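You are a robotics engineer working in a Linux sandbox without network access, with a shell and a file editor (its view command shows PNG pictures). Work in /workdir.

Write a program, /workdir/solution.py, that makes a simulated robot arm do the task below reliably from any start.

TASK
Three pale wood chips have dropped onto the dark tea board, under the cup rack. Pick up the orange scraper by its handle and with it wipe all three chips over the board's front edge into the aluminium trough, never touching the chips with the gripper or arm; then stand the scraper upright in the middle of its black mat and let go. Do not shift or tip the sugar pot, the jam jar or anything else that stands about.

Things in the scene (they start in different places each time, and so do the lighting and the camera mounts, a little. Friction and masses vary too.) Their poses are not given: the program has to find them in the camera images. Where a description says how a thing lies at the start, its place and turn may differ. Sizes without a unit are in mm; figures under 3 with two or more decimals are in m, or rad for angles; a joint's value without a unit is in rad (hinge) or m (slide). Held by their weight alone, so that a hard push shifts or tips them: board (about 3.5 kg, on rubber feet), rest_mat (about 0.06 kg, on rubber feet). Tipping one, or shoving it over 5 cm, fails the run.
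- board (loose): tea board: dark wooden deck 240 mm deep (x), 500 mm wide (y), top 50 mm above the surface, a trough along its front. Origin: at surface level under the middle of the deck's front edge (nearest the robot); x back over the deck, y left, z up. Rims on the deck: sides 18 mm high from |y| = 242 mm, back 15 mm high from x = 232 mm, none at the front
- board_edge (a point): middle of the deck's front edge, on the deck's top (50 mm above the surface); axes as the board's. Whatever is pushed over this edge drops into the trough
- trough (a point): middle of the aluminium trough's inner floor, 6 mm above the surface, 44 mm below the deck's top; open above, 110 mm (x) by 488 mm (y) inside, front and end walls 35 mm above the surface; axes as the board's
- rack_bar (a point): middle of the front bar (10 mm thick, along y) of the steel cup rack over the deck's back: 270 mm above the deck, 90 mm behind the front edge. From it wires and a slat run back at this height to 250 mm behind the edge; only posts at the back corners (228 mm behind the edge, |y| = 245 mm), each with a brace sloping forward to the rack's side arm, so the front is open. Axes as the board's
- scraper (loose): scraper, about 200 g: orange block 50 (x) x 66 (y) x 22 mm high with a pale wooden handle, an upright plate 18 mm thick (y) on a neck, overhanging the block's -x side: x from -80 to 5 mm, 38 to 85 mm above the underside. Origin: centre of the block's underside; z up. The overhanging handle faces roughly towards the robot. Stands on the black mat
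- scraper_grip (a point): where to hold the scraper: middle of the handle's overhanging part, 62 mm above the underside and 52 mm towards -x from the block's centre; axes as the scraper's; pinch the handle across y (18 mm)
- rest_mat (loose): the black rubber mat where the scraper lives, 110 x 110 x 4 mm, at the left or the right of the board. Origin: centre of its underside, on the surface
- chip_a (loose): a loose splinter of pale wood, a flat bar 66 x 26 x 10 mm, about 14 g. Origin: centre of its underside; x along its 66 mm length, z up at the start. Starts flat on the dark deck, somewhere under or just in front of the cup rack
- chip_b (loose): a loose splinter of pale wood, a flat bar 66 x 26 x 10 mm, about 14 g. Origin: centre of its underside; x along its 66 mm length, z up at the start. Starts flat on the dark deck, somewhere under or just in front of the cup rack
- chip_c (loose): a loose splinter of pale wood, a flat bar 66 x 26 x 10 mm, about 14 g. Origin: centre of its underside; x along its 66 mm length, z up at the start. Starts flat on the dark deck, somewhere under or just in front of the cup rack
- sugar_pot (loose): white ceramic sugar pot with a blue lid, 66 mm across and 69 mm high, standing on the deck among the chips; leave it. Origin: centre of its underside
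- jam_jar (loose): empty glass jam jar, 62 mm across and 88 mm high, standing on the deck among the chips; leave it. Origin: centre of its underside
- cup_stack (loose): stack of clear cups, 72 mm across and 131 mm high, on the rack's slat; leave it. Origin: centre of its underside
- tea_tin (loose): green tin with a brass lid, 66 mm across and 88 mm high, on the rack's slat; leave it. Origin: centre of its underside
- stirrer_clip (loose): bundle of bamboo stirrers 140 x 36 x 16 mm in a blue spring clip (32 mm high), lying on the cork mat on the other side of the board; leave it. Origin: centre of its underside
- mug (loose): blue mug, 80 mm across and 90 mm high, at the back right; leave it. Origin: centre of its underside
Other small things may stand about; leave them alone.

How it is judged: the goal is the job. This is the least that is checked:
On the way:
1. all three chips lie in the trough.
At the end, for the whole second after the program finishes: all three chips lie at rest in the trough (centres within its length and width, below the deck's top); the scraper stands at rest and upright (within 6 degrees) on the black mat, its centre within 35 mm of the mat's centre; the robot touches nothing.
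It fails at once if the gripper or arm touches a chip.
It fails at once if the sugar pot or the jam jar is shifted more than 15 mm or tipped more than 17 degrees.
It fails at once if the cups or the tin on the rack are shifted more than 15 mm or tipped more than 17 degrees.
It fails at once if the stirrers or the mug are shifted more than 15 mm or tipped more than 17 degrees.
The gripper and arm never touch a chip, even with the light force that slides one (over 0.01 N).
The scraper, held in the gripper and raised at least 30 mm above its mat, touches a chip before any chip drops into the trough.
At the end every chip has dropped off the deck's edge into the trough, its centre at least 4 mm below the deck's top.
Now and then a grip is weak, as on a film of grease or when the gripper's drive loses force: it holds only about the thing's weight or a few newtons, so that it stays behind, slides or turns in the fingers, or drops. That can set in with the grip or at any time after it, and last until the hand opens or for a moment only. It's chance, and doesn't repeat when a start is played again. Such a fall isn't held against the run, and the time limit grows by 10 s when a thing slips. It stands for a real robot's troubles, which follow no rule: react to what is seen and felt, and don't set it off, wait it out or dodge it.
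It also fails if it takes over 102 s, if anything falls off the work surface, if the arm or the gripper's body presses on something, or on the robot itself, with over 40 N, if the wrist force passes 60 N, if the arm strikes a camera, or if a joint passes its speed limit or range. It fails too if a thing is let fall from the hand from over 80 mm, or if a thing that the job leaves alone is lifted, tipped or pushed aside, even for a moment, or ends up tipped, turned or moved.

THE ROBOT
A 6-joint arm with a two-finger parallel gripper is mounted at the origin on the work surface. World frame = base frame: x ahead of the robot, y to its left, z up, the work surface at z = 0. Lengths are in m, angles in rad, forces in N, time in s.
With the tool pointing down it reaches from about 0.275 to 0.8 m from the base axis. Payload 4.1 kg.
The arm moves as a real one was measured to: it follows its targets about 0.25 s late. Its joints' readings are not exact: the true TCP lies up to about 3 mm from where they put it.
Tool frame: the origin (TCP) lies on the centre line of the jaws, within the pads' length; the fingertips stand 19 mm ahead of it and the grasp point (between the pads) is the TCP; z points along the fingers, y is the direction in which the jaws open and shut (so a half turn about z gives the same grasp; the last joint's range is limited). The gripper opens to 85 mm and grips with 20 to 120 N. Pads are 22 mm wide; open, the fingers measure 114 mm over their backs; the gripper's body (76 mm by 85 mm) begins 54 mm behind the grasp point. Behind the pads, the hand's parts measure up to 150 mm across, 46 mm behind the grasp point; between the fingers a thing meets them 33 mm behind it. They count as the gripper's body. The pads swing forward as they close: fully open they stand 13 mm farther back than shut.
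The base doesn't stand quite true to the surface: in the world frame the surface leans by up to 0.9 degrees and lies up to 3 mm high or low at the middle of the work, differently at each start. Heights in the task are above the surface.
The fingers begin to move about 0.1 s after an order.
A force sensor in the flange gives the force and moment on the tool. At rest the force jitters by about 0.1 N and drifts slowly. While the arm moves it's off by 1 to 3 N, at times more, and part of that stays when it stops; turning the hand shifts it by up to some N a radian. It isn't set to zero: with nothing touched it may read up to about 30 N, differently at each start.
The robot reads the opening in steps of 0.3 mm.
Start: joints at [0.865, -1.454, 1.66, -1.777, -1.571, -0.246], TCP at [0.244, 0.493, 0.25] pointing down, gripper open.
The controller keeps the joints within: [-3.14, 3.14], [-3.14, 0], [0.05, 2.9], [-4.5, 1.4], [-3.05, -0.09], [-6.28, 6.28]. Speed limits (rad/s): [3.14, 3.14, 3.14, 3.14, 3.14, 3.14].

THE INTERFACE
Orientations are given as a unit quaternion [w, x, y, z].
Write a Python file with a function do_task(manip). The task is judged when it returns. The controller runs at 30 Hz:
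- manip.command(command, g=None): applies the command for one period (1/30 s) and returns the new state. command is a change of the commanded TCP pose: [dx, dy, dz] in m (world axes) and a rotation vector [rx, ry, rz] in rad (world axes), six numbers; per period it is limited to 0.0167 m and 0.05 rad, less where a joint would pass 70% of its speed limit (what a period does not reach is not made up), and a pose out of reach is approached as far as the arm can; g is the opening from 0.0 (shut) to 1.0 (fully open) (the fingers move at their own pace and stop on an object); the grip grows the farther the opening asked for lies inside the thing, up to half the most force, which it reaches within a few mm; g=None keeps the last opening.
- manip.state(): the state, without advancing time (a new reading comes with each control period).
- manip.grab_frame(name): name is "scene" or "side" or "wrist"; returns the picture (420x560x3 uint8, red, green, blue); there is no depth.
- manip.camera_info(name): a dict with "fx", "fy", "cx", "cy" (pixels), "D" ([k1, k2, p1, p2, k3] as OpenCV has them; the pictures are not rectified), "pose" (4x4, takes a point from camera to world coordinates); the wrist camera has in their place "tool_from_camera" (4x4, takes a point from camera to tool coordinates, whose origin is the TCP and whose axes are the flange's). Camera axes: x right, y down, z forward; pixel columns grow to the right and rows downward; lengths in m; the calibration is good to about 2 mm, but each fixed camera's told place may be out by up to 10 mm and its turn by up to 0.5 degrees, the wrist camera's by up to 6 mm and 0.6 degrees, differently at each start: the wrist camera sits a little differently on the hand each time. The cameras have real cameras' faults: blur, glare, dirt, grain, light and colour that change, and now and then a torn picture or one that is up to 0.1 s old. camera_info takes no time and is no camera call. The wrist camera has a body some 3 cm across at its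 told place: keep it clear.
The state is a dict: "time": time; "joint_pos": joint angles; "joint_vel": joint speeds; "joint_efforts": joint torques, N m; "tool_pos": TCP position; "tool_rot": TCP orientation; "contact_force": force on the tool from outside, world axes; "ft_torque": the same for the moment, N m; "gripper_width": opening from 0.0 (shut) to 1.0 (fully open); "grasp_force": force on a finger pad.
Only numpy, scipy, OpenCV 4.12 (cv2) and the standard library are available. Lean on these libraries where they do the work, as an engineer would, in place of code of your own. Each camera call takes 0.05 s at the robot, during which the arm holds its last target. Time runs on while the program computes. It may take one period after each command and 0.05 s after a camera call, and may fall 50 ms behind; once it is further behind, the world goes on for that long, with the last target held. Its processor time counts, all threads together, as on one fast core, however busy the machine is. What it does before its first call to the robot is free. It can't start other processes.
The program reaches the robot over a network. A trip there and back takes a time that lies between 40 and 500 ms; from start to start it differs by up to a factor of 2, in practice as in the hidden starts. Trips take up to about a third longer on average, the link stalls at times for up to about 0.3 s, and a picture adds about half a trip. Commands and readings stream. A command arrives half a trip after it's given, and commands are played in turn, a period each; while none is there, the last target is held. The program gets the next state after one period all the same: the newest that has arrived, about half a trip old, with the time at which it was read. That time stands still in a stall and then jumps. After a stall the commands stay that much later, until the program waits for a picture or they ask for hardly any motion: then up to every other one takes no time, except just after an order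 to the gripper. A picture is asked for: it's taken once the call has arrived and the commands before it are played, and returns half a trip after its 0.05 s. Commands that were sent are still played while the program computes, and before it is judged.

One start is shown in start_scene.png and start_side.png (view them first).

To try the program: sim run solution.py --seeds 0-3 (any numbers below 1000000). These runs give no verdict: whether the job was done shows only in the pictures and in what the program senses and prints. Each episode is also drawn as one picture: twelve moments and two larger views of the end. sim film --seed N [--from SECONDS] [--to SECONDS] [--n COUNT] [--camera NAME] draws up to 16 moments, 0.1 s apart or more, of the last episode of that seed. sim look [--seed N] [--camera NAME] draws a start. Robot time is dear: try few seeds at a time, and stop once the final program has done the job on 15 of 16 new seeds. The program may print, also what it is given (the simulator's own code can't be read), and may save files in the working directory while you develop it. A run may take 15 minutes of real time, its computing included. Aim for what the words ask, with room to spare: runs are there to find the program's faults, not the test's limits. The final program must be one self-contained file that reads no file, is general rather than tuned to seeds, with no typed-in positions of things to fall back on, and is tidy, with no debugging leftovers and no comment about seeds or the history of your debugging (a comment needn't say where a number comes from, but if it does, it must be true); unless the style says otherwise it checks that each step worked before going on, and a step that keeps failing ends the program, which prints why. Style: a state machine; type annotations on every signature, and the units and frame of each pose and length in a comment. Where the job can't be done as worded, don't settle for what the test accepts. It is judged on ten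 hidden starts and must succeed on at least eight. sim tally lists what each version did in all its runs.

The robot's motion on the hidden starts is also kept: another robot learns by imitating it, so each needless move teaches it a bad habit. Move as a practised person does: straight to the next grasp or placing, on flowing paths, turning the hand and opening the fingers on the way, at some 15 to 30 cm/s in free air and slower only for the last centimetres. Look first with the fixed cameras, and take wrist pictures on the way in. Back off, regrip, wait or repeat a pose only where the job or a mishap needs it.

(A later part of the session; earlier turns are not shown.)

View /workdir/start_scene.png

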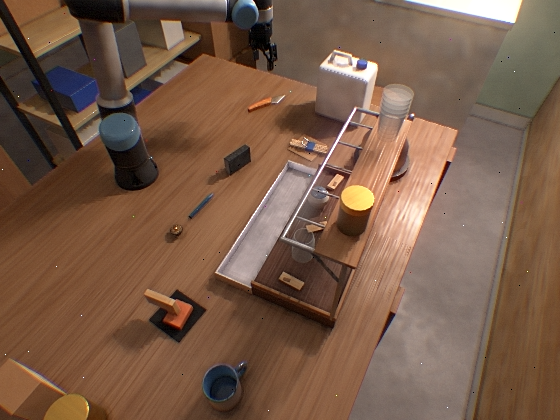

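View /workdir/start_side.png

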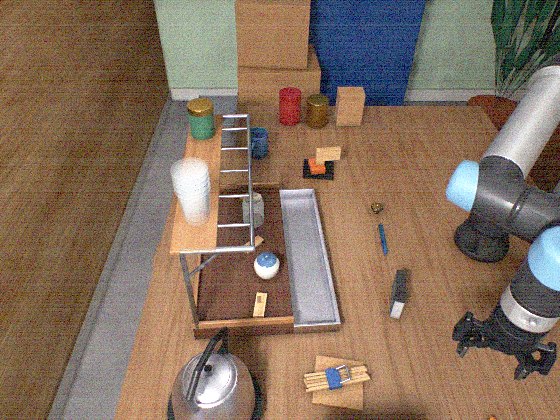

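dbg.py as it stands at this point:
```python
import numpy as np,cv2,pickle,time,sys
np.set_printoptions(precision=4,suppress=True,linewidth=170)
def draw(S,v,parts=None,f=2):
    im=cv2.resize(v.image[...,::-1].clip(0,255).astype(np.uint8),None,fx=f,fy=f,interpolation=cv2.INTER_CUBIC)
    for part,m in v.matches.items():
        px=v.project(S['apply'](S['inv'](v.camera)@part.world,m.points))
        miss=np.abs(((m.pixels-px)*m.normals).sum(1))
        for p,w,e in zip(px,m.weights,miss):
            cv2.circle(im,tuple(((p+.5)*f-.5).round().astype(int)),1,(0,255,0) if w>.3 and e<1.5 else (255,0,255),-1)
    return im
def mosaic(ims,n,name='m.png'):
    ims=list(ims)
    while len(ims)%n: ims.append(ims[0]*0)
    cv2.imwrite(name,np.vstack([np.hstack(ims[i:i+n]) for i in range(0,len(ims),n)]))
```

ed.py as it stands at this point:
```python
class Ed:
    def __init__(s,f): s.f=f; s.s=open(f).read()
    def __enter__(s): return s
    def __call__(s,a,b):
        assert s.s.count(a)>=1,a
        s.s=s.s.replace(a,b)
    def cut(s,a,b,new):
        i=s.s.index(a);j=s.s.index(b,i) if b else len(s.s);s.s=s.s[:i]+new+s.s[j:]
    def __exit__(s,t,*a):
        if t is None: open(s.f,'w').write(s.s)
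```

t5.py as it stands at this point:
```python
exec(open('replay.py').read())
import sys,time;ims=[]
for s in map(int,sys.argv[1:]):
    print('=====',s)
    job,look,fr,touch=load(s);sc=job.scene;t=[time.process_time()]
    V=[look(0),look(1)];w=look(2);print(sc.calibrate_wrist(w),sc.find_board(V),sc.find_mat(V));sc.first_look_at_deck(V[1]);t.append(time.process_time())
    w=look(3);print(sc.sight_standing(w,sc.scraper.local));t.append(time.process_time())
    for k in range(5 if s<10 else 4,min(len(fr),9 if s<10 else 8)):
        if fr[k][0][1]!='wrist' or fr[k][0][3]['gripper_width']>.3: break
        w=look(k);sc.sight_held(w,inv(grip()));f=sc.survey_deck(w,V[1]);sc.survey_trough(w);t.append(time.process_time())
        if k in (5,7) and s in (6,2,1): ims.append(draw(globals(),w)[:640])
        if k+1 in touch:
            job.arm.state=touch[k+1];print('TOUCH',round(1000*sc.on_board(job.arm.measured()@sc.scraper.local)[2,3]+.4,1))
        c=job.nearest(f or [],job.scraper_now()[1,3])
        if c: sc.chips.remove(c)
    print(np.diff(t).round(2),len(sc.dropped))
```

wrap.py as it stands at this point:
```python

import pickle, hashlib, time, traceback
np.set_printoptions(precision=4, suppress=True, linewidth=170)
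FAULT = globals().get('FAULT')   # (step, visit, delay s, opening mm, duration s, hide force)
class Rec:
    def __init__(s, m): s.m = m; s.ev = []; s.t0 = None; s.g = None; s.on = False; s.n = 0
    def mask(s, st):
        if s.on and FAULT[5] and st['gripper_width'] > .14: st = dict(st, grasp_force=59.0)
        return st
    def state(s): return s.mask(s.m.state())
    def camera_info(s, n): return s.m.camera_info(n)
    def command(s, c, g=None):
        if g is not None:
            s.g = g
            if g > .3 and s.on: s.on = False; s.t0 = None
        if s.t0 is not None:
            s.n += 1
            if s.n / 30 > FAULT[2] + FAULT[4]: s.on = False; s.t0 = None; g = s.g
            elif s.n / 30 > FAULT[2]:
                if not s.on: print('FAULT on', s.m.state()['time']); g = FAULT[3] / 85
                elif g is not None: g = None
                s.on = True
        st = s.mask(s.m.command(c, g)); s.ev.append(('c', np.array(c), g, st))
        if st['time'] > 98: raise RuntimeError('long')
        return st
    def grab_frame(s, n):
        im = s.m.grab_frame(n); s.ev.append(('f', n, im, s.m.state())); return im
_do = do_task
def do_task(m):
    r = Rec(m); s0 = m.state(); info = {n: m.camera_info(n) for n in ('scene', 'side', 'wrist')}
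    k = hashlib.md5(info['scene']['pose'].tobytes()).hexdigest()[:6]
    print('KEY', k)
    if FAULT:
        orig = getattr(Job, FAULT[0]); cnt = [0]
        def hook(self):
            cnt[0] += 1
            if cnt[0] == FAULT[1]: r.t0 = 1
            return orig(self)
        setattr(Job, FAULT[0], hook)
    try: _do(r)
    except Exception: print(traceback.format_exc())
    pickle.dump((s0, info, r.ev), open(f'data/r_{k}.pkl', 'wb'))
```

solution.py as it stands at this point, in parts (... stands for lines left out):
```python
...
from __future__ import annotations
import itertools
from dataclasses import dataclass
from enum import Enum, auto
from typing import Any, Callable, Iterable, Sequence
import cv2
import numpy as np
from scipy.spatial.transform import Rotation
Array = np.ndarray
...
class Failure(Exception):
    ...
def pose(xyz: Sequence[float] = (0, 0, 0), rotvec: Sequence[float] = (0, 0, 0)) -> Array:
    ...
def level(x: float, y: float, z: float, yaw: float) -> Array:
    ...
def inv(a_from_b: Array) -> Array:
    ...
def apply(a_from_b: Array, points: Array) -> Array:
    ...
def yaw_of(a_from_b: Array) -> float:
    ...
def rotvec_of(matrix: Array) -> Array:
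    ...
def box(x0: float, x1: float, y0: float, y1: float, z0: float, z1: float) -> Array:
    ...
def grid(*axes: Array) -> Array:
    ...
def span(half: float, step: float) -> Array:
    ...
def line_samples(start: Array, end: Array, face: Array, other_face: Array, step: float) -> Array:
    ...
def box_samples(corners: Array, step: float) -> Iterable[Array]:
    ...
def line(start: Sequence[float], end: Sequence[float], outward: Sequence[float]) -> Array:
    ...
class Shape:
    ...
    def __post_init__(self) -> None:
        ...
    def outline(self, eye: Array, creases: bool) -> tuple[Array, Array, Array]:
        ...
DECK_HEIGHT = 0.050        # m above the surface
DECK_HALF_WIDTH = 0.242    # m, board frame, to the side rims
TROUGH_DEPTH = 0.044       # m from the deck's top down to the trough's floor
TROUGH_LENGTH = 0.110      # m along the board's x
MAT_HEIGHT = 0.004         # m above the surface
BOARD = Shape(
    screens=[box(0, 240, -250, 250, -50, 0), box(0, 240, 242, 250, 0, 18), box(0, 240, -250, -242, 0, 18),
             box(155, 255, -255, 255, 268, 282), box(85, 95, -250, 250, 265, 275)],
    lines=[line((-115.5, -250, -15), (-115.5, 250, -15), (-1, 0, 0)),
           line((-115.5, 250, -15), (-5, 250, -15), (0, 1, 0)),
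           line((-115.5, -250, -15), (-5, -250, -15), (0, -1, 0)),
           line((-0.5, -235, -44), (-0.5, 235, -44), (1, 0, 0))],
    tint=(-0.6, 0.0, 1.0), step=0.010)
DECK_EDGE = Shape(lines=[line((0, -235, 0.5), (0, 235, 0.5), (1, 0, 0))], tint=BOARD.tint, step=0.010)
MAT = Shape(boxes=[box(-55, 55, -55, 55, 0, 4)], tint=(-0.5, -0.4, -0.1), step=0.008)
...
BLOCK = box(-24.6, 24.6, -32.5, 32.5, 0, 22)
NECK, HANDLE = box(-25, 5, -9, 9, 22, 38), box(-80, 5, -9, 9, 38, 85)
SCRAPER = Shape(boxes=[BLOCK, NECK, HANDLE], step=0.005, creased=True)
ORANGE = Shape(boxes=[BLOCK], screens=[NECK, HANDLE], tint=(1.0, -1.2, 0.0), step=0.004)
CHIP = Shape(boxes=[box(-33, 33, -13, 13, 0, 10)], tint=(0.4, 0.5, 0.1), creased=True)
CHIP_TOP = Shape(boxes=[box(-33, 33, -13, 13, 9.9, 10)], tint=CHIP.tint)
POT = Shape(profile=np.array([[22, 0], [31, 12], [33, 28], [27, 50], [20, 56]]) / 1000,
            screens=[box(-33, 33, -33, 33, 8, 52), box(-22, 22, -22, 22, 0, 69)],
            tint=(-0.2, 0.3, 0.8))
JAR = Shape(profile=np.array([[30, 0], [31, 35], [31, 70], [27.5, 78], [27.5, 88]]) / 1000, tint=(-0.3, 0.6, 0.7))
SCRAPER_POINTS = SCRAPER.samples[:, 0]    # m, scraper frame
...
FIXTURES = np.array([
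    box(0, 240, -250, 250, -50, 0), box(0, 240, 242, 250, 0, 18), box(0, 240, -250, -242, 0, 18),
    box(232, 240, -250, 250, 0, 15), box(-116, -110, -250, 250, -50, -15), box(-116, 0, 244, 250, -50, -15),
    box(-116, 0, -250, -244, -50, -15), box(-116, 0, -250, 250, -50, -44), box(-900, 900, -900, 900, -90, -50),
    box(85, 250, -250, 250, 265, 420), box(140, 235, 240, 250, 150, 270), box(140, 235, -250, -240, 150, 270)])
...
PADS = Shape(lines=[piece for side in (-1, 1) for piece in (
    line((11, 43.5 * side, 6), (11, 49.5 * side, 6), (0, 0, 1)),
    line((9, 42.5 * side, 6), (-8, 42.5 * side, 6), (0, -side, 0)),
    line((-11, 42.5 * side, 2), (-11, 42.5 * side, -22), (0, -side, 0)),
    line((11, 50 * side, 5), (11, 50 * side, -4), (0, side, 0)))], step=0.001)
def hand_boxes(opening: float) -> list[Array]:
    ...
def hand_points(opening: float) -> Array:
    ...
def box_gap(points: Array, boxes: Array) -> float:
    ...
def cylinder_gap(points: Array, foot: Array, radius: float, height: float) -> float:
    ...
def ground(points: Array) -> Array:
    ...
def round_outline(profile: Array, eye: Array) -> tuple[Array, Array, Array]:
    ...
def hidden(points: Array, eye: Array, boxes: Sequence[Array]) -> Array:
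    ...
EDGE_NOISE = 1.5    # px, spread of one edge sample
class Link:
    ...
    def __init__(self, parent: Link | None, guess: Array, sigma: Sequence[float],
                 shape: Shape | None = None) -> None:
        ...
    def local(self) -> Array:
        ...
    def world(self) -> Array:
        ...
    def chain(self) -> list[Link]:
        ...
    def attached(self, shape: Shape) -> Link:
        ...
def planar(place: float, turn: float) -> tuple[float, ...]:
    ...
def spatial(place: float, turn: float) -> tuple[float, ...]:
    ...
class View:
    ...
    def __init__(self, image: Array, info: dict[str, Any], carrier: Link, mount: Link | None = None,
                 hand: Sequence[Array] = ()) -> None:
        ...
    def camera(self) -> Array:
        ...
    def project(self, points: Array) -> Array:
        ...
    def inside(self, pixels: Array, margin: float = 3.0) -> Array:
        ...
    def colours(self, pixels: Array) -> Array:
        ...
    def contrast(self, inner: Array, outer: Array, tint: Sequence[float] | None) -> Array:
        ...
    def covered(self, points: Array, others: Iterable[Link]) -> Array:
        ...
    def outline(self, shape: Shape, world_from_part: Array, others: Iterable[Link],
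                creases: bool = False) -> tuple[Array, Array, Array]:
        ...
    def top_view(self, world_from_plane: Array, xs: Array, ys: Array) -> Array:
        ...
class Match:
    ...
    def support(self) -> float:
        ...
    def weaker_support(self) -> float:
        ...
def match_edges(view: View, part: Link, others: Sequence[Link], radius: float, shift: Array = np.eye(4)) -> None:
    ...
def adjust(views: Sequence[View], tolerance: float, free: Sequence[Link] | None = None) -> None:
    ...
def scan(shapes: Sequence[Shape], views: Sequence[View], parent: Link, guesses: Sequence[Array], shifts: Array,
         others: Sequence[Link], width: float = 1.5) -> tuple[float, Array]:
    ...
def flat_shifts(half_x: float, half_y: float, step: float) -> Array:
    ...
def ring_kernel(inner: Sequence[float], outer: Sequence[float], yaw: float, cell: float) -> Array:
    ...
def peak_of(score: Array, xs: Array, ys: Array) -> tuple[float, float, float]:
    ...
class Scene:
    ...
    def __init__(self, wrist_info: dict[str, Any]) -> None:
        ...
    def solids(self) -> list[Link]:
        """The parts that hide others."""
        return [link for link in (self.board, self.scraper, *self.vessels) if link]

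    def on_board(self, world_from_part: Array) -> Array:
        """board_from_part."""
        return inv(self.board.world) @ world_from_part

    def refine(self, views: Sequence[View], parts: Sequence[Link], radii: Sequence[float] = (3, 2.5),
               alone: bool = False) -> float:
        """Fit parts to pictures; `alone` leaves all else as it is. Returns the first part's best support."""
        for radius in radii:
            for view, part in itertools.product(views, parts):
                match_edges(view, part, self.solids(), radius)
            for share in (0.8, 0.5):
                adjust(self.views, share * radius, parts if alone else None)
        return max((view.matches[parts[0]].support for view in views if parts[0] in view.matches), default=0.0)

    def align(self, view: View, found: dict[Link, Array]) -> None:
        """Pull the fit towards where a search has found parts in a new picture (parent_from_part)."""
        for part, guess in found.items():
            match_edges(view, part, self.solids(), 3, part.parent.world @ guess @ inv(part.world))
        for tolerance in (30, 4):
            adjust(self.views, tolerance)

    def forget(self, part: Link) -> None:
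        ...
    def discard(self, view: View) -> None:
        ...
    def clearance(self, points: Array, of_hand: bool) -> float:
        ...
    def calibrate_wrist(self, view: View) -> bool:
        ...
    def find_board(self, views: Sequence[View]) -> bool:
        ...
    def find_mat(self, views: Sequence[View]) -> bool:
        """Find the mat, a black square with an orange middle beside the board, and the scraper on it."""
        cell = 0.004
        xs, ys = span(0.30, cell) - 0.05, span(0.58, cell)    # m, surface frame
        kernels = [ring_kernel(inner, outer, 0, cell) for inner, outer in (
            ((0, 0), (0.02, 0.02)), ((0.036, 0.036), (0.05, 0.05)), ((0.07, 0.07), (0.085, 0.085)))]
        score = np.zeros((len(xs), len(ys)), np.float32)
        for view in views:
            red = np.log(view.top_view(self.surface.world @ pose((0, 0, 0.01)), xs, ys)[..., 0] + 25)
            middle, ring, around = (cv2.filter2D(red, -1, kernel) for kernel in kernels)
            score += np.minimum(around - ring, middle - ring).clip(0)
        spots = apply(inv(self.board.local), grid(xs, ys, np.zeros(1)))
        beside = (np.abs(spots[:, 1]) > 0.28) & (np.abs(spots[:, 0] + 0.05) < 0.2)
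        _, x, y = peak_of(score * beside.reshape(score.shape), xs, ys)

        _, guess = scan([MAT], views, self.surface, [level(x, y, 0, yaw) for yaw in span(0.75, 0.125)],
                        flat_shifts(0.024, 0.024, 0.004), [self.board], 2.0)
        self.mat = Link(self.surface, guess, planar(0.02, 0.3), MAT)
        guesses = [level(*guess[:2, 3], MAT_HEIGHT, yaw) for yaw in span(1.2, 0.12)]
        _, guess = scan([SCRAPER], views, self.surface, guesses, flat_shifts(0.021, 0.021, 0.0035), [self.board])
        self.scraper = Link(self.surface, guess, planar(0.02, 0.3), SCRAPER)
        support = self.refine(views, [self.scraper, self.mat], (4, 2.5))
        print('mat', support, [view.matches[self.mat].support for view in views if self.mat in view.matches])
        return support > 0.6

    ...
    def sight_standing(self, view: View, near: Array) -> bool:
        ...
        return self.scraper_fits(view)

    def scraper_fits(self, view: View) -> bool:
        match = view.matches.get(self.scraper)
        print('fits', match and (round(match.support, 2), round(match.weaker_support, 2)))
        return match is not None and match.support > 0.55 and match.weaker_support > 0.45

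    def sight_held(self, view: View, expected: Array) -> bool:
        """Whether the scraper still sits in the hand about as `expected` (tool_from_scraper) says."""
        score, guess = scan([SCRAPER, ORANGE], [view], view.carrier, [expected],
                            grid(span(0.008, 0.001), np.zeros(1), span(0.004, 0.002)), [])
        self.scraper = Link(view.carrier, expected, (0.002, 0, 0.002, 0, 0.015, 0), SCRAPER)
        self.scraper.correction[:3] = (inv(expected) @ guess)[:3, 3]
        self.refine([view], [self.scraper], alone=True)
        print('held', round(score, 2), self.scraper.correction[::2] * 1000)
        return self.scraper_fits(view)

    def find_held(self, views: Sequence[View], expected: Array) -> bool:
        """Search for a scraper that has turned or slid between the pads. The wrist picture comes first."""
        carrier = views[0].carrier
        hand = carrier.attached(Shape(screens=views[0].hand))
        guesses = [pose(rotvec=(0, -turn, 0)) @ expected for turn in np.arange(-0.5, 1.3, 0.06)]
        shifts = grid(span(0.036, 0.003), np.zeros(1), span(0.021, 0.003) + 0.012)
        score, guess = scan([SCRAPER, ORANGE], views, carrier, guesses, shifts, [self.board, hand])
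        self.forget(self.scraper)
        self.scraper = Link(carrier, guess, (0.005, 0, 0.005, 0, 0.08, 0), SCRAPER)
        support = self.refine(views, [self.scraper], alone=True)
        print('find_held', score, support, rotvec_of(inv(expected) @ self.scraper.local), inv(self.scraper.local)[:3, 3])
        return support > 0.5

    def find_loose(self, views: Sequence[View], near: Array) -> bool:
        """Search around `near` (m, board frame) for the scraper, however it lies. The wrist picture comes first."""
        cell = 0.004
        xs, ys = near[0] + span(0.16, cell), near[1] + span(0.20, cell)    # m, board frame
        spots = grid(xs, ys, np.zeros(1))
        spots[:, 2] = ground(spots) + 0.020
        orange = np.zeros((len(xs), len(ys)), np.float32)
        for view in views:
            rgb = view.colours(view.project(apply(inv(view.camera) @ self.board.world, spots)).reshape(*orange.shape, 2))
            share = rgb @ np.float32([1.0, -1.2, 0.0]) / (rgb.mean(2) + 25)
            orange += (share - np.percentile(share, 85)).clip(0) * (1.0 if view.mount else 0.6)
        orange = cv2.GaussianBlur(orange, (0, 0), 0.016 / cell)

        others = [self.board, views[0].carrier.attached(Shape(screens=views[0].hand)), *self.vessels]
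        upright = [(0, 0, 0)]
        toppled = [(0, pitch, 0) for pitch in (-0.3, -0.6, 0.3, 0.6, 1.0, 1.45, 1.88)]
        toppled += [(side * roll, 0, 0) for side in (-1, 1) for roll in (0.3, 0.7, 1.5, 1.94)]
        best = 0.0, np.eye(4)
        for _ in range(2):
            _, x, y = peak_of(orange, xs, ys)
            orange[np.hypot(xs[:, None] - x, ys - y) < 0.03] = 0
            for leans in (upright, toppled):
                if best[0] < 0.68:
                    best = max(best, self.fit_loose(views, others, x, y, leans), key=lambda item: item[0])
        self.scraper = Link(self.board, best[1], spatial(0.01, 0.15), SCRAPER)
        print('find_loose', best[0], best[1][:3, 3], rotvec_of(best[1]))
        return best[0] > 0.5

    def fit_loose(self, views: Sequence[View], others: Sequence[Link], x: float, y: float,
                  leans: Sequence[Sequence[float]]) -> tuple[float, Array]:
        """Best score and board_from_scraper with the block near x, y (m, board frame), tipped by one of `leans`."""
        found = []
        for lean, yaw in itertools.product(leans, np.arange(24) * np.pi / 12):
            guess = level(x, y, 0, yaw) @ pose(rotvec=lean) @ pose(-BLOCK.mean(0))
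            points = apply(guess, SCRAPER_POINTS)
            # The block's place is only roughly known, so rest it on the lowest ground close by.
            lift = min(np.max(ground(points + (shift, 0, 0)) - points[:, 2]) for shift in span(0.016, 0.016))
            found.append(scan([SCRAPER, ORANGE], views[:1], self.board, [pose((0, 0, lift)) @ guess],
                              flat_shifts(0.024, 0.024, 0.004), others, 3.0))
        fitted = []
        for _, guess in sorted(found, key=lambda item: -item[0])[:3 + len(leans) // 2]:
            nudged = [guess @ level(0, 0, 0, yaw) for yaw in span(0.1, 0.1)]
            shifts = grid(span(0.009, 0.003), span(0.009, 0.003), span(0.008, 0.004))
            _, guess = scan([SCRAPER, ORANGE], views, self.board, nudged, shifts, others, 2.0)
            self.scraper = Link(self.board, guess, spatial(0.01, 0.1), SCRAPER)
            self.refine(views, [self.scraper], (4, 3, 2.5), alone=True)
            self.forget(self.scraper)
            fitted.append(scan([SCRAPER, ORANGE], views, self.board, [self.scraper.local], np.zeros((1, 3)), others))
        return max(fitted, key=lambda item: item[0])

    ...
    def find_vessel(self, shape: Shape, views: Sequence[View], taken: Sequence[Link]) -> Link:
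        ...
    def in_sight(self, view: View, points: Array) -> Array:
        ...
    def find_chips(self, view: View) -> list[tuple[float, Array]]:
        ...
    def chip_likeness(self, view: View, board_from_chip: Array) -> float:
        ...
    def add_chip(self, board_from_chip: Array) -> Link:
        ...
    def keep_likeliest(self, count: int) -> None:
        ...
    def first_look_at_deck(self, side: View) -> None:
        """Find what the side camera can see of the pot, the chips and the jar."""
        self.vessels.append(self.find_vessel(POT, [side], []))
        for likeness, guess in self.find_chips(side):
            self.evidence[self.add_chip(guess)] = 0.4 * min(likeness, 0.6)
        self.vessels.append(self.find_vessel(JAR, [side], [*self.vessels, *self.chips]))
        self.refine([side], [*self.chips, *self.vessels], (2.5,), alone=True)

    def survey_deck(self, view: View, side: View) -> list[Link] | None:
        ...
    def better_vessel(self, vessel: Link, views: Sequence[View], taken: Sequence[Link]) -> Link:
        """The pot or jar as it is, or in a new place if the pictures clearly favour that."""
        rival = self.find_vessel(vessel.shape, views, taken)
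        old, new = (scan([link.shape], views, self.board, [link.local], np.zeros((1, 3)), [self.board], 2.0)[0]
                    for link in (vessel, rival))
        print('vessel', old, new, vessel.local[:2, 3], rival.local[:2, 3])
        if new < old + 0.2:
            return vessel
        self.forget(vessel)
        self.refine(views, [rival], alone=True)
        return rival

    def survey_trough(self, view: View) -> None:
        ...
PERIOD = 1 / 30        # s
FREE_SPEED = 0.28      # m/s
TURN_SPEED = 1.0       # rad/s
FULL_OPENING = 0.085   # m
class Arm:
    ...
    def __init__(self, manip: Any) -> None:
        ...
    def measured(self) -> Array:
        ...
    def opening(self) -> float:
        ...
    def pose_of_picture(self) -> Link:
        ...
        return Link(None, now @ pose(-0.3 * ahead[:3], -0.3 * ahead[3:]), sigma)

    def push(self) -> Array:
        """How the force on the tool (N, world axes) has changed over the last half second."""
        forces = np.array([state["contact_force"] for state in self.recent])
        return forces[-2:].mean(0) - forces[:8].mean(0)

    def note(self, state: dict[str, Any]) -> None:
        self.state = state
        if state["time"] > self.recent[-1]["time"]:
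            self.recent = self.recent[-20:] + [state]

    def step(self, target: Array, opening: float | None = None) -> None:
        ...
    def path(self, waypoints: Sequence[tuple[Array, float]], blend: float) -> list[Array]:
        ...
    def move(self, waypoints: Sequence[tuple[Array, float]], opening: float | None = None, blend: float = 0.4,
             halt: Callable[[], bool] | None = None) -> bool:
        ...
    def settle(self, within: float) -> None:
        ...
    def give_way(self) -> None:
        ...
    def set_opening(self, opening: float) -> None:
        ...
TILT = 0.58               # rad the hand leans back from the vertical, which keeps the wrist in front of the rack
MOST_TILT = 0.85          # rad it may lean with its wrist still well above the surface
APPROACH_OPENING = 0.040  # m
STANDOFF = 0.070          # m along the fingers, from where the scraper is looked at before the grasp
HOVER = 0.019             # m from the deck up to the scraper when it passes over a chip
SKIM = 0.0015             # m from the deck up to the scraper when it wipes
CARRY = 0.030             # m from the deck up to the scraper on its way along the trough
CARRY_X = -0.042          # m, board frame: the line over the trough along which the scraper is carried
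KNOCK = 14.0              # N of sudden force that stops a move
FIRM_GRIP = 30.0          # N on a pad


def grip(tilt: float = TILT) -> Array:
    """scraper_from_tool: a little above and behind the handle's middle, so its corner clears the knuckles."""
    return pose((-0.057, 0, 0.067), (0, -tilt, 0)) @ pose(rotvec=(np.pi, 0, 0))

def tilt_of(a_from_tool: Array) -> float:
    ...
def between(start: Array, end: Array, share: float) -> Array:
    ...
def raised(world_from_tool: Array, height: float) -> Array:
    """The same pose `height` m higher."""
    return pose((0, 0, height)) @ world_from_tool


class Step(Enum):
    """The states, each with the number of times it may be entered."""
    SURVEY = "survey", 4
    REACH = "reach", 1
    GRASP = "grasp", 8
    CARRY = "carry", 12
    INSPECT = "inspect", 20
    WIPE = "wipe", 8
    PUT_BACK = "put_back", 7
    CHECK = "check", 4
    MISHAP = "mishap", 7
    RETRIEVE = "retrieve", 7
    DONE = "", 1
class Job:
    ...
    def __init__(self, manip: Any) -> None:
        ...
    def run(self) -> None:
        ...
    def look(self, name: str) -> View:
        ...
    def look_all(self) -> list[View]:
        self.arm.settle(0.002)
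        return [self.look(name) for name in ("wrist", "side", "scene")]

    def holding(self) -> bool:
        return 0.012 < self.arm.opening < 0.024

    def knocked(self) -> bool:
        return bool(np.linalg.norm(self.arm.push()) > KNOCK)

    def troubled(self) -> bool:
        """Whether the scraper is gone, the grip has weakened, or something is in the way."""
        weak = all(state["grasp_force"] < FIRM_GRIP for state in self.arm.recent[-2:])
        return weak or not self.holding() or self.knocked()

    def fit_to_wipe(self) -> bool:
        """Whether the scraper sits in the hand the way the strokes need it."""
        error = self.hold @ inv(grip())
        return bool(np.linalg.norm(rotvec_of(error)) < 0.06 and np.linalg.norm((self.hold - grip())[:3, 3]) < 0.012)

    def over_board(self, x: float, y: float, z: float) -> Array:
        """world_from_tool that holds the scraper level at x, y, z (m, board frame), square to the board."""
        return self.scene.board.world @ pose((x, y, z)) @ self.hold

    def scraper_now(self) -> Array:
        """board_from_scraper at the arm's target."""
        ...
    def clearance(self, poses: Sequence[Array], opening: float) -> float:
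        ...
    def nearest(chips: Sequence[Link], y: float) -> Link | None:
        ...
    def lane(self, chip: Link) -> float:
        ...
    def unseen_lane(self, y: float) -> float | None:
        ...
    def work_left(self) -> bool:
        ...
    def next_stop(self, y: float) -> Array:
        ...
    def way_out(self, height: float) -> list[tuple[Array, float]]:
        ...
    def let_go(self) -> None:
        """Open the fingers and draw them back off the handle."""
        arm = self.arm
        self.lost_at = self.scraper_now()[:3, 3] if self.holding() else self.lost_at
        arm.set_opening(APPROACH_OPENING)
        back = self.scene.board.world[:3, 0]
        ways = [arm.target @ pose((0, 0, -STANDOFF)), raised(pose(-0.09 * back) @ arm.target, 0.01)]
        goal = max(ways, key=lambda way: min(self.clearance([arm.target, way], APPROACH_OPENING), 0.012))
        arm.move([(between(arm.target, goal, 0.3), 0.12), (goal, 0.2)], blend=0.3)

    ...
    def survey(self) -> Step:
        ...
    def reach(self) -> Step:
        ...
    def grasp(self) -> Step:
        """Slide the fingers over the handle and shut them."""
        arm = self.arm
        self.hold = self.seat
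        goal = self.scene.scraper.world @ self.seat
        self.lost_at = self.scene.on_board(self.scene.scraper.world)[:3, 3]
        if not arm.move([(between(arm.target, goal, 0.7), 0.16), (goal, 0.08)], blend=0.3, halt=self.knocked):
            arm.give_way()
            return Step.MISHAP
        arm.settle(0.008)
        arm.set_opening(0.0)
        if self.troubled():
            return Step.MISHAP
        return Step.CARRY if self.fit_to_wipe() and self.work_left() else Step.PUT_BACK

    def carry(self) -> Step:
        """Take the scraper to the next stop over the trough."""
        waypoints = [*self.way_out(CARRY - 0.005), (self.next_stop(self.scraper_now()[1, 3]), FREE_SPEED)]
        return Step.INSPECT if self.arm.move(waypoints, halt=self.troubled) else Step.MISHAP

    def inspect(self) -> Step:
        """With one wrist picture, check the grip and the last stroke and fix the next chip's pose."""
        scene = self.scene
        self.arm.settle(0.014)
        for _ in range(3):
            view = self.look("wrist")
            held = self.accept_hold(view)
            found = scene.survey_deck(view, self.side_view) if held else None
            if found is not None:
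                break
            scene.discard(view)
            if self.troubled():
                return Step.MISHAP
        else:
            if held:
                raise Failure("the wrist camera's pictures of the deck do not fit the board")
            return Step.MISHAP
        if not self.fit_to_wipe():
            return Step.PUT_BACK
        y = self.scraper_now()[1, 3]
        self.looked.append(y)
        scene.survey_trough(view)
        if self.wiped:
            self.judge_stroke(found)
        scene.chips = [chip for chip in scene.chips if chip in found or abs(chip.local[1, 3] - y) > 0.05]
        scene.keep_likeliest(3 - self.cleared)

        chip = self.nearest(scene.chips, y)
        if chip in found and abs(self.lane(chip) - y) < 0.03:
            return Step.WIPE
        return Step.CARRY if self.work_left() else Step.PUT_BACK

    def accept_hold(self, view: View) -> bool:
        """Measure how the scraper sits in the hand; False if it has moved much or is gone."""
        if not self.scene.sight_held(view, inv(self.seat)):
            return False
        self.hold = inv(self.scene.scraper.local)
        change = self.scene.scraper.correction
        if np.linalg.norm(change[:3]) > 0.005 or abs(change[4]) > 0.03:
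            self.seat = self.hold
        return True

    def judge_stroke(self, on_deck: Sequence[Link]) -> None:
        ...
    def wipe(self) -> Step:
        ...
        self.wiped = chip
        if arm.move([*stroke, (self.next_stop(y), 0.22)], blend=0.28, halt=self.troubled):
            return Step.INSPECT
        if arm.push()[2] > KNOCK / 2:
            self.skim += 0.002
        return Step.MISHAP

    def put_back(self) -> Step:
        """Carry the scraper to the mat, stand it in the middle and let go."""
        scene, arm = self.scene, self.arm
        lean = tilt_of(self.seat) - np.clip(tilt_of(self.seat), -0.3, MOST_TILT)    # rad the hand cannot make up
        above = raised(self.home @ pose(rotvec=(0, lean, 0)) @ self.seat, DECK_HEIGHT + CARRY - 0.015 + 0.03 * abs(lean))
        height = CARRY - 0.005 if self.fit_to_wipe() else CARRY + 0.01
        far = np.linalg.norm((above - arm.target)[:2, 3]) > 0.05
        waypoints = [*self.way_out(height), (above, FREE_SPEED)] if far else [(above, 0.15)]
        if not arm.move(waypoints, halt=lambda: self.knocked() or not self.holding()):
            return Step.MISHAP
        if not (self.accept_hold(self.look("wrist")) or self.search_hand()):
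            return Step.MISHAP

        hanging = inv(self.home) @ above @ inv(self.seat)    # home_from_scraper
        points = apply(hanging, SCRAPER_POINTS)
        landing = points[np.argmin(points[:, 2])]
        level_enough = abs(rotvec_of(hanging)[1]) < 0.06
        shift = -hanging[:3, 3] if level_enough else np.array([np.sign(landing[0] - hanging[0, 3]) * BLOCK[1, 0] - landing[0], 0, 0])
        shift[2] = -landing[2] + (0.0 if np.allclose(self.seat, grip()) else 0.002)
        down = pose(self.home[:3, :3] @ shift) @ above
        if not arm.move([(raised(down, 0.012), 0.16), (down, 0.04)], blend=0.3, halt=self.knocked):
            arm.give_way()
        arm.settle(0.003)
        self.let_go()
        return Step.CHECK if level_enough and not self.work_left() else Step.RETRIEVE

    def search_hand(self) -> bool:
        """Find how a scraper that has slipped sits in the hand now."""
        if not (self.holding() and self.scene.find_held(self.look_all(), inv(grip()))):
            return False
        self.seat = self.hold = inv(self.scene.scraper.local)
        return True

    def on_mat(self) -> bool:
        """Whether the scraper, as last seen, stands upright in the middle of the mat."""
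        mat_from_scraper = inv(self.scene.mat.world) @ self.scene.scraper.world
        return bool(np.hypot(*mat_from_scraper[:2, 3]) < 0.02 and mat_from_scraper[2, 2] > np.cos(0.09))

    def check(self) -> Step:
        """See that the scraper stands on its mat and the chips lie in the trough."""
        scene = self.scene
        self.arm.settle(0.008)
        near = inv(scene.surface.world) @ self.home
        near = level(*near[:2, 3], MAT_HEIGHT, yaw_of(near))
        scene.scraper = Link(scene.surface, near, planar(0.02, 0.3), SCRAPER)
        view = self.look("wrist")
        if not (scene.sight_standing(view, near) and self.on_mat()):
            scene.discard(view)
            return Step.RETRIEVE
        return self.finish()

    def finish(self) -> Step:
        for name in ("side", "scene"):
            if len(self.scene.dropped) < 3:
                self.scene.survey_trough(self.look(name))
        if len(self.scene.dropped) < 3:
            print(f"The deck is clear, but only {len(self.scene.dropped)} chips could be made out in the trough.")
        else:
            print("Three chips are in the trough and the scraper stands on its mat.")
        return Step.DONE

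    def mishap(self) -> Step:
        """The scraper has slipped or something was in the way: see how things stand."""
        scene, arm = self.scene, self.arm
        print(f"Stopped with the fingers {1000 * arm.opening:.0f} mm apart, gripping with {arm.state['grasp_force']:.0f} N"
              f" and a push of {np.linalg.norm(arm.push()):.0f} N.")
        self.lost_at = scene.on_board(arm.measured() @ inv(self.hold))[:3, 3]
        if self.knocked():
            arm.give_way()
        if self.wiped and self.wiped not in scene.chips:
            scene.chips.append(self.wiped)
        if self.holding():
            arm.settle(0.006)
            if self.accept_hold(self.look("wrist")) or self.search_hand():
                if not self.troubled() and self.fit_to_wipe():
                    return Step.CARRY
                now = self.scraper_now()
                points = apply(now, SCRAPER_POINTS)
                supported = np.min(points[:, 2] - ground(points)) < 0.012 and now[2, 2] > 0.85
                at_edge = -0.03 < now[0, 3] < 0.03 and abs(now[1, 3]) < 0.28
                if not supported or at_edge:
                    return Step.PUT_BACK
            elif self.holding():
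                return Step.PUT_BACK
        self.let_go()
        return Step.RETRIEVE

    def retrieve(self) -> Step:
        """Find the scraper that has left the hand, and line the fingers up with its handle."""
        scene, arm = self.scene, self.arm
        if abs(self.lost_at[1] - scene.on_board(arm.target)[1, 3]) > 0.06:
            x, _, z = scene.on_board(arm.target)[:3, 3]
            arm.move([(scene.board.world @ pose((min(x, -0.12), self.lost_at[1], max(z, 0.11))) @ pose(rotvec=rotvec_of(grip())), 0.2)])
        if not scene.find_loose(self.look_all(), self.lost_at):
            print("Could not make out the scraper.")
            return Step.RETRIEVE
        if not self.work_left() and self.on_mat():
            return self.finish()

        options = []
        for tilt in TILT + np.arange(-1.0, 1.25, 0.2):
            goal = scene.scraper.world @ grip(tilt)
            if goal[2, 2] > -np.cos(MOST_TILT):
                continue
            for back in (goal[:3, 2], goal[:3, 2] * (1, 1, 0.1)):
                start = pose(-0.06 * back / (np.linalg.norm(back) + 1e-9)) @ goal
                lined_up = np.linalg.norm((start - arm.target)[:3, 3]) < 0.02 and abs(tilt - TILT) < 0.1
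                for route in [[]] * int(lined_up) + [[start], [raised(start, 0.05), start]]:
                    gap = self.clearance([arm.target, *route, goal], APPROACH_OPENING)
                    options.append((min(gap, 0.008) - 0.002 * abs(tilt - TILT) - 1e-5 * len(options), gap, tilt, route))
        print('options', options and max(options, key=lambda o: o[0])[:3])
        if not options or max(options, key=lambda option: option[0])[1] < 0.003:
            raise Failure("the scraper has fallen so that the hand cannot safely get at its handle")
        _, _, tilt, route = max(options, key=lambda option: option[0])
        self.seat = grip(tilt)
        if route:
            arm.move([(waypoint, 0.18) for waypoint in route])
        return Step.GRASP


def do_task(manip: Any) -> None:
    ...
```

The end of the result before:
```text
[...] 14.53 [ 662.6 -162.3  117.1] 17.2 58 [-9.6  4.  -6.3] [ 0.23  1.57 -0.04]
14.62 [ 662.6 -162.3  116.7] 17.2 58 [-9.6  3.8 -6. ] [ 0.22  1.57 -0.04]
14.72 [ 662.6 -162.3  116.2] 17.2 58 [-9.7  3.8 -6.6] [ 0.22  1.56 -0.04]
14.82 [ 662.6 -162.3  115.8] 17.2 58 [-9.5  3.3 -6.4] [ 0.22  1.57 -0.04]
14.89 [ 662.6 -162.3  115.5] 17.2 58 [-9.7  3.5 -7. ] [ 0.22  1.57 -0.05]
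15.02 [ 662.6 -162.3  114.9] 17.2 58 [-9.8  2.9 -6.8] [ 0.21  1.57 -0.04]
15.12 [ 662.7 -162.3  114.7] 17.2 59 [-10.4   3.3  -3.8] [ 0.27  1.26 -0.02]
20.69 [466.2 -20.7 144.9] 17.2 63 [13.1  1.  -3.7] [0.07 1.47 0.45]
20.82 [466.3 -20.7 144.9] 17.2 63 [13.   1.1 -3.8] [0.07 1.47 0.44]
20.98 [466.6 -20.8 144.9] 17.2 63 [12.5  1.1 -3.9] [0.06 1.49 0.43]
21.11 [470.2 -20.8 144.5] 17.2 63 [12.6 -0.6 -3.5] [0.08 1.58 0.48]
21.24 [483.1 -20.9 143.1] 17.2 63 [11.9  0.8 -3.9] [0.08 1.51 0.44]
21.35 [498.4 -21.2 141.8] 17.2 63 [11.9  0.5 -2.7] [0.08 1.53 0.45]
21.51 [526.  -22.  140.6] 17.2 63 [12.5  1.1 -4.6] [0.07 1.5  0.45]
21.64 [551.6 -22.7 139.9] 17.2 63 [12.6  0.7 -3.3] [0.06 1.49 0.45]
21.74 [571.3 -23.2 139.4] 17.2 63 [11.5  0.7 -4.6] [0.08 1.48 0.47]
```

```bash
cd /workdir; python3 - <<'E'
from dbg import *
from scipy.spatial.transform import Rotation as Ro
for s in (10,11,12,13,14,15,16,17,18,2019):
    s0,info,ev=pickle.load(open(f'data/r{s}.pkl','rb'));S=[]
    for e in ev:
        if e[0]=='c' and (not S or e[3]['time']>S[-1]['time']):S.append(e[3])
    T=np.array([Ro.from_quat([*x['tool_rot'][1:],x['tool_rot'][0]]).inv().apply(x['ft_torque'])[1] for x in S])
    d=np.array([T[i-2:i+1].mean()-T[i-20:i-12].mean() if i>20 and S[i]['tool_pos'][2]>.105 and all(x['gripper_width']<.25 for x in S[i-20:i]) else 0 for i in range(len(S))]);out=[]
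    for k in range(4):
        i=np.argmax(d);out.append((round(S[i]['time'],1),round(d[i],2),round(S[i]['tool_pos'][2],3)));d[max(0,i-25):i+25]=0
    print(s,*[tuple(map(float,o)) for o in out])
E
```

```text
10 (19.1, 0.12, 0.134) (14.7, 0.12, 0.133) (10.6, 0.11, 0.134) (21.3, 0.09, 0.143)
11 (13.4, 0.17, 0.136) (17.9, 0.11, 0.137) (8.8, 0.11, 0.138) (6.3, 0.1, 0.131)
12 (15.2, 0.14, 0.135) (19.3, 0.13, 0.137) (8.2, 0.12, 0.137) (10.2, 0.11, 0.141)
13 (15.3, 0.12, 0.137) (11.1, 0.1, 0.137) (8.2, 0.1, 0.134) (19.5, 0.1, 0.136)
14 (17.4, 0.14, 0.136) (22.6, 0.12, 0.137) (26.7, 0.11, 0.138) (29.0, 0.09, 0.145)
15 (15.3, 0.35, 0.114) (22.3, 0.27, 0.112) (6.9, 0.14, 0.143) (27.2, 0.12, 0.13)
16 (17.0, 0.44, 0.138) (8.2, 0.17, 0.143) (25.9, 0.13, 0.145) (14.8, 0.12, 0.136)
17 (22.7, 2.48, 0.124) (11.8, 0.27, 0.14) (9.4, 0.13, 0.138) (20.7, 0.11, 0.145)
18 (24.6, 2.2, 0.139) (34.5, 0.22, 0.134) (6.4, 0.13, 0.137) (14.4, 0.13, 0.136)
2019 (6.9, 0.31, 0.142) (9.9, 0.29, 0.193) (17.6, 0.01, 0.179) (31.9, 0.0, 0.179)
```

```bash
cd /workdir; python3 - <<'E'
from ed import Ed
with Ed('p2.py') as r:
    r.cut("    def refine(","    def align(",'''    def refine(self, views: Sequence[View], parts: Sequence[Link], radii: Sequence[float] = (3, 2.5),
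               only: Sequence[Link] | None = None) -> float:
        """Fit parts to pictures within `radii` px, moving `only` some links if given: the first part's support."""
        for radius in radii:
            for view, part in itertools.product(views, parts):
                match_edges(view, part, self.solids(), radius)
            for share in (0.8, 0.5):
                adjust(self.views, share * radius, only)
        return max((view.matches[parts[0]].support for view in views if parts[0] in view.matches), default=0.0)

''')
    r.cut("    def sight_held(","    def find_loose(",'''    def sight_held(self, view: View, expected: Array) -> bool:
        """Whether the scraper still sits in the hand about as `expected` (tool_from_scraper) says."""
        guesses = [pose(rotvec=(0, -turn, 0)) @ expected for turn in (0, 0.05, 0.10)]
        shifts = grid(span(0.003, 0.001), np.zeros(1), span(0.002, 0.002))
        score, guess = scan([SCRAPER, ORANGE], [view], view.carrier, guesses, shifts, [])
        slip = Link(view.carrier, np.eye(4), (0.002, 0, 0.002, 0, 0.03, 0))    # about the pads' middle
        slip.correction = np.r_[(guess @ inv(expected))[:3, 3], rotvec_of(guess @ inv(expected))]
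        self.scraper = Link(slip, expected, np.zeros(6), SCRAPER)
        self.refine([view], [self.scraper], only=[self.scraper, slip])
        print('held', round(score, 2), slip.correction[::2] * 1000)
        return self.scraper_fits(view)

    def find_held(self, views: Sequence[View], expected: Array) -> bool:
        """Search for a scraper that has turned or slid between the pads. The wrist picture comes first."""
        carrier = views[0].carrier
        hand = carrier.attached(Shape(screens=views[0].hand))
        guesses = [pose(rotvec=(0, -turn, 0)) @ expected for turn in np.arange(-0.5, 1.3, 0.08)]
        shifts = grid(span(0.036, 0.003), np.zeros(1), span(0.024, 0.004) + 0.016)
        score, guess = scan([SCRAPER, ORANGE], views, carrier, guesses, shifts, [self.board, hand], 2.0)
        self.forget(self.scraper)
        self.scraper = Link(carrier, guess, (0.005, 0, 0.005, 0, 0.08, 0), SCRAPER)
        support = self.refine(views, [self.scraper], only=[self.scraper])
        self.forget(self.scraper)
        print('find_held', score, support, rotvec_of(inv(expected) @ self.scraper.local), inv(self.scraper.local)[:3, 3])
        return score > 0.38 and support > 0.6

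    def orange_map(self, views: Sequence[View], xs: Array, ys: Array) -> Array:
        """How much the pictures show of an orange block lying at xs by ys (m, board frame)."""
        spots = grid(xs, ys, np.zeros(1))
        spots[:, 2] = ground(spots) + 0.020
        orange = np.zeros((len(xs), len(ys)), np.float32)
        for view in views:
            pixels = view.project(apply(inv(view.camera) @ self.board.world, spots)).reshape(*orange.shape, 2)
            rgb = view.colours(pixels)
            share = rgb @ np.float32([1.0, -1.2, 0.0]) / (rgb.mean(2) + 25)
            orange += (share - np.percentile(share, 85)).clip(0) * view.inside(pixels) * (1.0 if view.mount else 0.6)
        return cv2.GaussianBlur(orange, (0, 0), 0.016 / (xs[1] - xs[0]))

    def orange_spot(self, views: Sequence[View]) -> Array:
        """The most orange place (m, board frame) along the scraper's whole way."""
        xs, ys = span(0.22, 0.005), span(0.52, 0.005)
        _, x, y = peak_of(self.orange_map(views, xs, ys), xs, ys)
        return np.array([x, y, 0.0])

''')
    r.cut("        cell = 0.004\n        xs, ys = near[0]","        others = [self.board, views[0]",'''        xs, ys = near[0] + span(0.16, 0.004), near[1] + span(0.20, 0.004)    # m, board frame
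        orange = self.orange_map(views, xs, ys)
''')
    r("(4, 3, 2.5), alone=True)","(4, 3, 2.5), only=[self.scraper])")
    r("self.refine([side], [*self.chips, *self.vessels], (2.5,), alone=True)","parts = [*self.chips, *self.vessels]\n        self.refine([side], parts, (2.5,), only=parts)")
    r("[rival], alone=True)","[rival], only=[rival])")
with Ed('p3.py') as r:
    r('''    def note(self''','''    def lightened(self) -> float:
        """How much of a load's pitching moment (N m, about the tool's y) has gone in the last half second."""
        moments = np.array([state["ft_torque"] for state in self.recent]) @ self.target[:3, 1]
        return float(moments[-3:].mean() - moments[:8].mean())

    def note(self''')
    r("FIRM_GRIP =","UNLOADED = 0.24           # N m by which the wrist's moment changes when the scraper's weight comes off it\nFIRM_GRIP =")
    r('''    PUT_BACK = "put_back", 7
''','''    PUT_BACK = "put_back", 6
    REST = "rest", 4
''')
    r.cut("    def fit_to_wipe(","    def over_board(",'''    def troubled_in_air(self) -> bool:
        return self.troubled() or self.arm.lightened() > UNLOADED

    def fit_to_wipe(self) -> bool:
        """Whether the scraper sits in the hand the way the strokes need it."""
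        return bool(-0.06 < tilt_of(self.hold) - TILT < 0.12 and np.linalg.norm((self.hold - grip())[:3, 3]) < 0.010)

    def onward(self) -> Step:
        """The next step for a hand that holds the scraper firmly."""
        if not self.work_left():
            return Step.PUT_BACK
        return Step.CARRY if self.fit_to_wipe() else Step.REST

''')
    r("        arm.settle(0.008)\n        arm.set_opening(0.0)\n        if self.troubled():\n            return Step.MISHAP\n        return Step.CARRY if self.fit_to_wipe() and self.work_left() else Step.PUT_BACK",
      "        arm.settle(0.005)\n        arm.set_opening(0.0)\n        if self.troubled():\n            return Step.MISHAP\n        return self.onward() if self.fit_to_wipe() else Step.PUT_BACK")
    r("self.arm.move(waypoints, halt=self.troubled) else","self.arm.move(waypoints, halt=self.troubled_in_air) else")
    r("        if not self.fit_to_wipe():\n            return Step.PUT_BACK\n        y = self.scraper_now()","        y = self.scraper_now()")
    r('''        if chip in found and abs(self.lane(chip) - y) < 0.03:
            return Step.WIPE
        return Step.CARRY if self.work_left() else Step.PUT_BACK
''','''        if chip in found and abs(self.lane(chip) - y) < 0.03 and self.fit_to_wipe():
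            return Step.WIPE
        return self.onward()
''')
    r('''        self.hold = inv(self.scene.scraper.local)
        change = self.scene.scraper.correction
        if np.linalg.norm(change[:3]) > 0.005 or abs(change[4]) > 0.03:
''','''        self.hold = inv(self.scene.scraper.world) @ view.carrier.world
        if np.linalg.norm((self.hold - self.seat)[:3, 3]) > 0.005 or abs(tilt_of(self.hold) - tilt_of(self.seat)) > 0.03:
''')
    r.cut("    def put_back(","    def search_hand(",'''    def put_back(self) -> Step:
        """Carry the scraper to the mat, stand it in the middle and let go."""
        lean = tilt_of(self.seat) - np.clip(tilt_of(self.seat), -0.3, MOST_TILT)    # rad the hand cannot make up
        extra = 0.0 if self.fit_to_wipe() else 0.015    # m, for a scraper that hangs crooked and may hang lower yet
        above = self.home @ pose(rotvec=(0, lean, 0)) @ self.seat
        above = raised(above, DECK_HEIGHT + CARRY - 0.010 + extra + 0.03 * abs(lean))
        far = np.linalg.norm((above - self.arm.target)[:2, 3]) > 0.05
        waypoints = [*self.way_out(CARRY - 0.005 + extra), (above, FREE_SPEED)] if far else [(above, 0.15)]
        was_weak = self.weak()
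        halt = (lambda: self.knocked() or not self.holding()) if was_weak else self.troubled_in_air
        if not self.arm.move(waypoints, halt=halt):
            return Step.MISHAP
        if not (self.accept_hold(self.look("wrist")) or self.search_hand()):
            return Step.MISHAP
        upright = self.set_down(self.home)
        return Step.CHECK if upright and not self.work_left() else Step.RETRIEVE

    def rest(self) -> Step:
        """Stand a badly held scraper in a free part of the trough to grasp it anew, unless the mat is about as near."""
        now = self.scraper_now()
        taken = [spot[1] for spot in self.scene.dropped] + ([self.wiped.local[1, 3]] if self.wiped else [])
        free = [y for y in span(0.19, 0.01) if all(abs(y - other) > 0.09 for other in taken)]
        y = min(free, key=lambda y: abs(y - now[1, 3]), default=np.inf)
        to_mat = abs(self.scene.on_board(self.home)[1, 3] - now[1, 3])
        square = abs(yaw_of(now)) < 0.2 and now[2, 2] > np.cos(0.7)
        if not square or abs(now[1, 3]) > 0.2 or abs(y - now[1, 3]) > to_mat - 0.05:
            return Step.PUT_BACK
        if now[0, 3] > -0.03 or abs(y - now[1, 3]) > 0.02:
            if not self.arm.move(self.way_out(-0.010), halt=self.knocked):
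                return Step.MISHAP
        self.set_down(self.scene.board.world @ pose((-TROUGH_LENGTH / 2, y, -TROUGH_DEPTH)))
        return Step.RETRIEVE

    def set_down(self, spot: Array) -> bool:
        """Lower the scraper onto `spot` (world_from_scraper) and let go; returns whether it was held upright.

        A crooked scraper comes down on one edge of its block, from where it drops flat onto the spot.
        """
        arm = self.arm
        hanging = inv(spot) @ arm.target @ inv(self.seat)    # spot_from_scraper
        points = apply(hanging, SCRAPER_POINTS)
        edge = points[np.argmin(points[:, 2])]
        upright = bool(hanging[2, 2] > np.cos(0.07))
        shift = np.r_[-hanging[:2, 3], 0.002 - edge[2]]    # m, spot frame
        if not upright:
            shift[0] = np.sign(hanging[0, 2]) * BLOCK[1, 0] - edge[0]
        down = pose(spot[:3, :3] @ shift) @ arm.target
        waypoints = [(raised(down, -shift[2]), 0.2), (raised(down, min(0.012, -shift[2])), 0.16), (down, 0.04)]
        if not arm.move(waypoints, blend=0.3, halt=self.knocked):
            arm.give_way()
        arm.settle(0.003)
        self.lost_at = self.scene.on_board(spot)[:3, 3]
        self.let_go()
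        return upright

''')
    r('''        weak = all(state["grasp_force"] < FIRM_GRIP for state in self.arm.recent[-2:])
        return weak or not''','''        return self.weak() or not''')
    r('''    def knocked(self)''','''    def weak(self) -> bool:
        return all(state["grasp_force"] < FIRM_GRIP for state in self.arm.recent[-2:])

    def knocked(self)''')
    r("        self.lost_at = self.scraper_now()[:3, 3] if self.holding() else self.lost_at\n","")
    r.cut("        if self.holding():\n            arm.settle(0.006)","    def retrieve(",'''        arm.settle(0.006)
        if self.holding() and (self.accept_hold(self.look("wrist")) or self.search_hand()):
            now = self.scraper_now()
            points = apply(now, SCRAPER_POINTS)
            self.lost_at = now[:3, 3]
            if not self.weak() and self.fit_to_wipe():
                return self.onward()
            supported = np.min(points[:, 2] - ground(points)) < 0.012 and now[2, 2] > 0.8
            overhangs = np.ptp(ground(apply(now, grid(*BLOCK.T)))) > 0.01
            if overhangs or not supported:
                return Step.REST if self.work_left() or self.weak() else Step.PUT_BACK
        elif self.holding() and not self.weak():    # firmly in the hand, yet not made out: look again
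            return Step.MISHAP
        self.let_go()
        return Step.RETRIEVE

''')
    r.cut("        if abs(self.lost_at[1] - scene","        if not self.work_left() and self.on_mat",'''        x, y, z = scene.on_board(arm.target)[:3, 3]
        if abs(self.lost_at[1] - y) > 0.08:
            viewpoint = pose((min(x, -0.12), self.lost_at[1], max(z, 0.10)), rotvec_of(grip()))    # board_from_tool
            arm.move([(scene.board.world @ viewpoint, 0.2)])
        views = self.look_all()
        if not scene.find_loose(views, self.lost_at):
            print("Could not make out the scraper.")
            self.lost_at = scene.orange_spot(views)
            return Step.RETRIEVE
        scene.survey_trough(views[0])
''')
    r('RETRIEVE = "retrieve", 7','RETRIEVE = "retrieve", 6')
with Ed('t5.py') as r:
    r("job.arm.measured()@sc.scraper.local","job.arm.measured()@inv(w.carrier.world)@sc.scraper.world")
with Ed('wrap.py') as r:
    r("        st = s.mask(s.m.command(c, g));","        st = s.mask(s.m.command(c, g));")
E
cat p1.py p2.py p3.py > solution.py
export OMP_NUM_THREADS=1 OPENBLAS_NUM_THREADS=1; python3 t5.py 2 3 4 5 6 7 8 1 12 > o.txt 2>&1;  grep  "==\|held\|Err\|TOUCH" o.txt| tr '\n' ' ' | sed 's/=====/\n/g'
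```

```text

 2 held 0.84 [-1.3226 -0.3545 13.3966] TOUCH -1.8 held 0.84 [-1.3401 -0.3962  7.1109] TOUCH -2.0 held 0.85 [-1.3162 -0.6581 -0.1095] TOUCH -2.4 held 0.86 [-1.4124 -0.4935 -2.5686] 
 3 held 0.83 [-1.8259  2.6933 17.8155] TOUCH -1.4 held 0.86 [-1.7411  1.7673 11.7781] TOUCH -1.1 held 0.87 [-1.6939  1.2831  7.5037] TOUCH -1.0 held 0.88 [-1.7302  1.6548  4.2731] 
 4 held 0.86 [ 0.3351  0.8834 -0.0797] TOUCH -2.4 held 0.87 [ 0.098   0.1611 -0.8331] TOUCH -2.2 held 0.87 [ 0.0457 -0.0489 -6.9256] TOUCH -2.5 held 0.84 [-0.1432  0.0505 -7.9855] 
 5 held 0.79 [ -3.4888  -1.0746 -32.5927] TOUCH -3.1 held 0.81 [ -3.2356  -1.5172 -38.9978] TOUCH -2.4 held 0.79 [ -3.077   -2.0462 -46.4589] TOUCH -1.3 held 0.8 [ -3.5289  -2.1941 -37.6249] TOUCH 6.7 
 6 held 0.8 [-0.4321 -1.3327 -2.1134] TOUCH -0.1 held 0.81 [-0.4465 -0.9322 -2.9669] TOUCH -1.9 held 0.83 [-0.5578 -0.7743 -6.2558] TOUCH -2.2 held 0.79 [ -0.5115  -0.6955 -12.5833] 
 7 held 0.84 [-0.2128  0.6831  5.9661] TOUCH -1.1 held 0.85 [-0.4103  0.3884  5.0355] TOUCH -1.4 held 0.84 [-0.4308  0.4233  0.5302] TOUCH -1.4 held 0.81 [-0.4457  0.5777 -4.6639] TOUCH -1.3 
 8 held 0.84 [-1.2566  0.0768  7.172 ] TOUCH -1.0 held 0.86 [-1.4896 -0.6407  3.8878] TOUCH -0.5 held 0.87 [-1.5637 -0.3271 -3.9624] TOUCH -0.9 held 0.87 [-1.6504 -0.6379 -7.8769] 
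 1 held 0.77 [ -0.3862  -0.635  -10.2303] TOUCH -1.6 held 0.76 [-2.5161  0.1324  9.6386] TOUCH 8.1 held 0.77 [-2.3291  0.0799  8.6064] TOUCH -1.0 held 0.78 [-2.1824 -0.0389  4.0868] TOUCH -0.3 
 12 held 0.77 [-0.9124  0.5719  2.8955] held 0.72 [-1.0801 -0.985   4.7387] held 0.77 [-1.0261  0.2218 17.1097] held 0.72 [-0.7005 -1.3611 -4.662 ]
```

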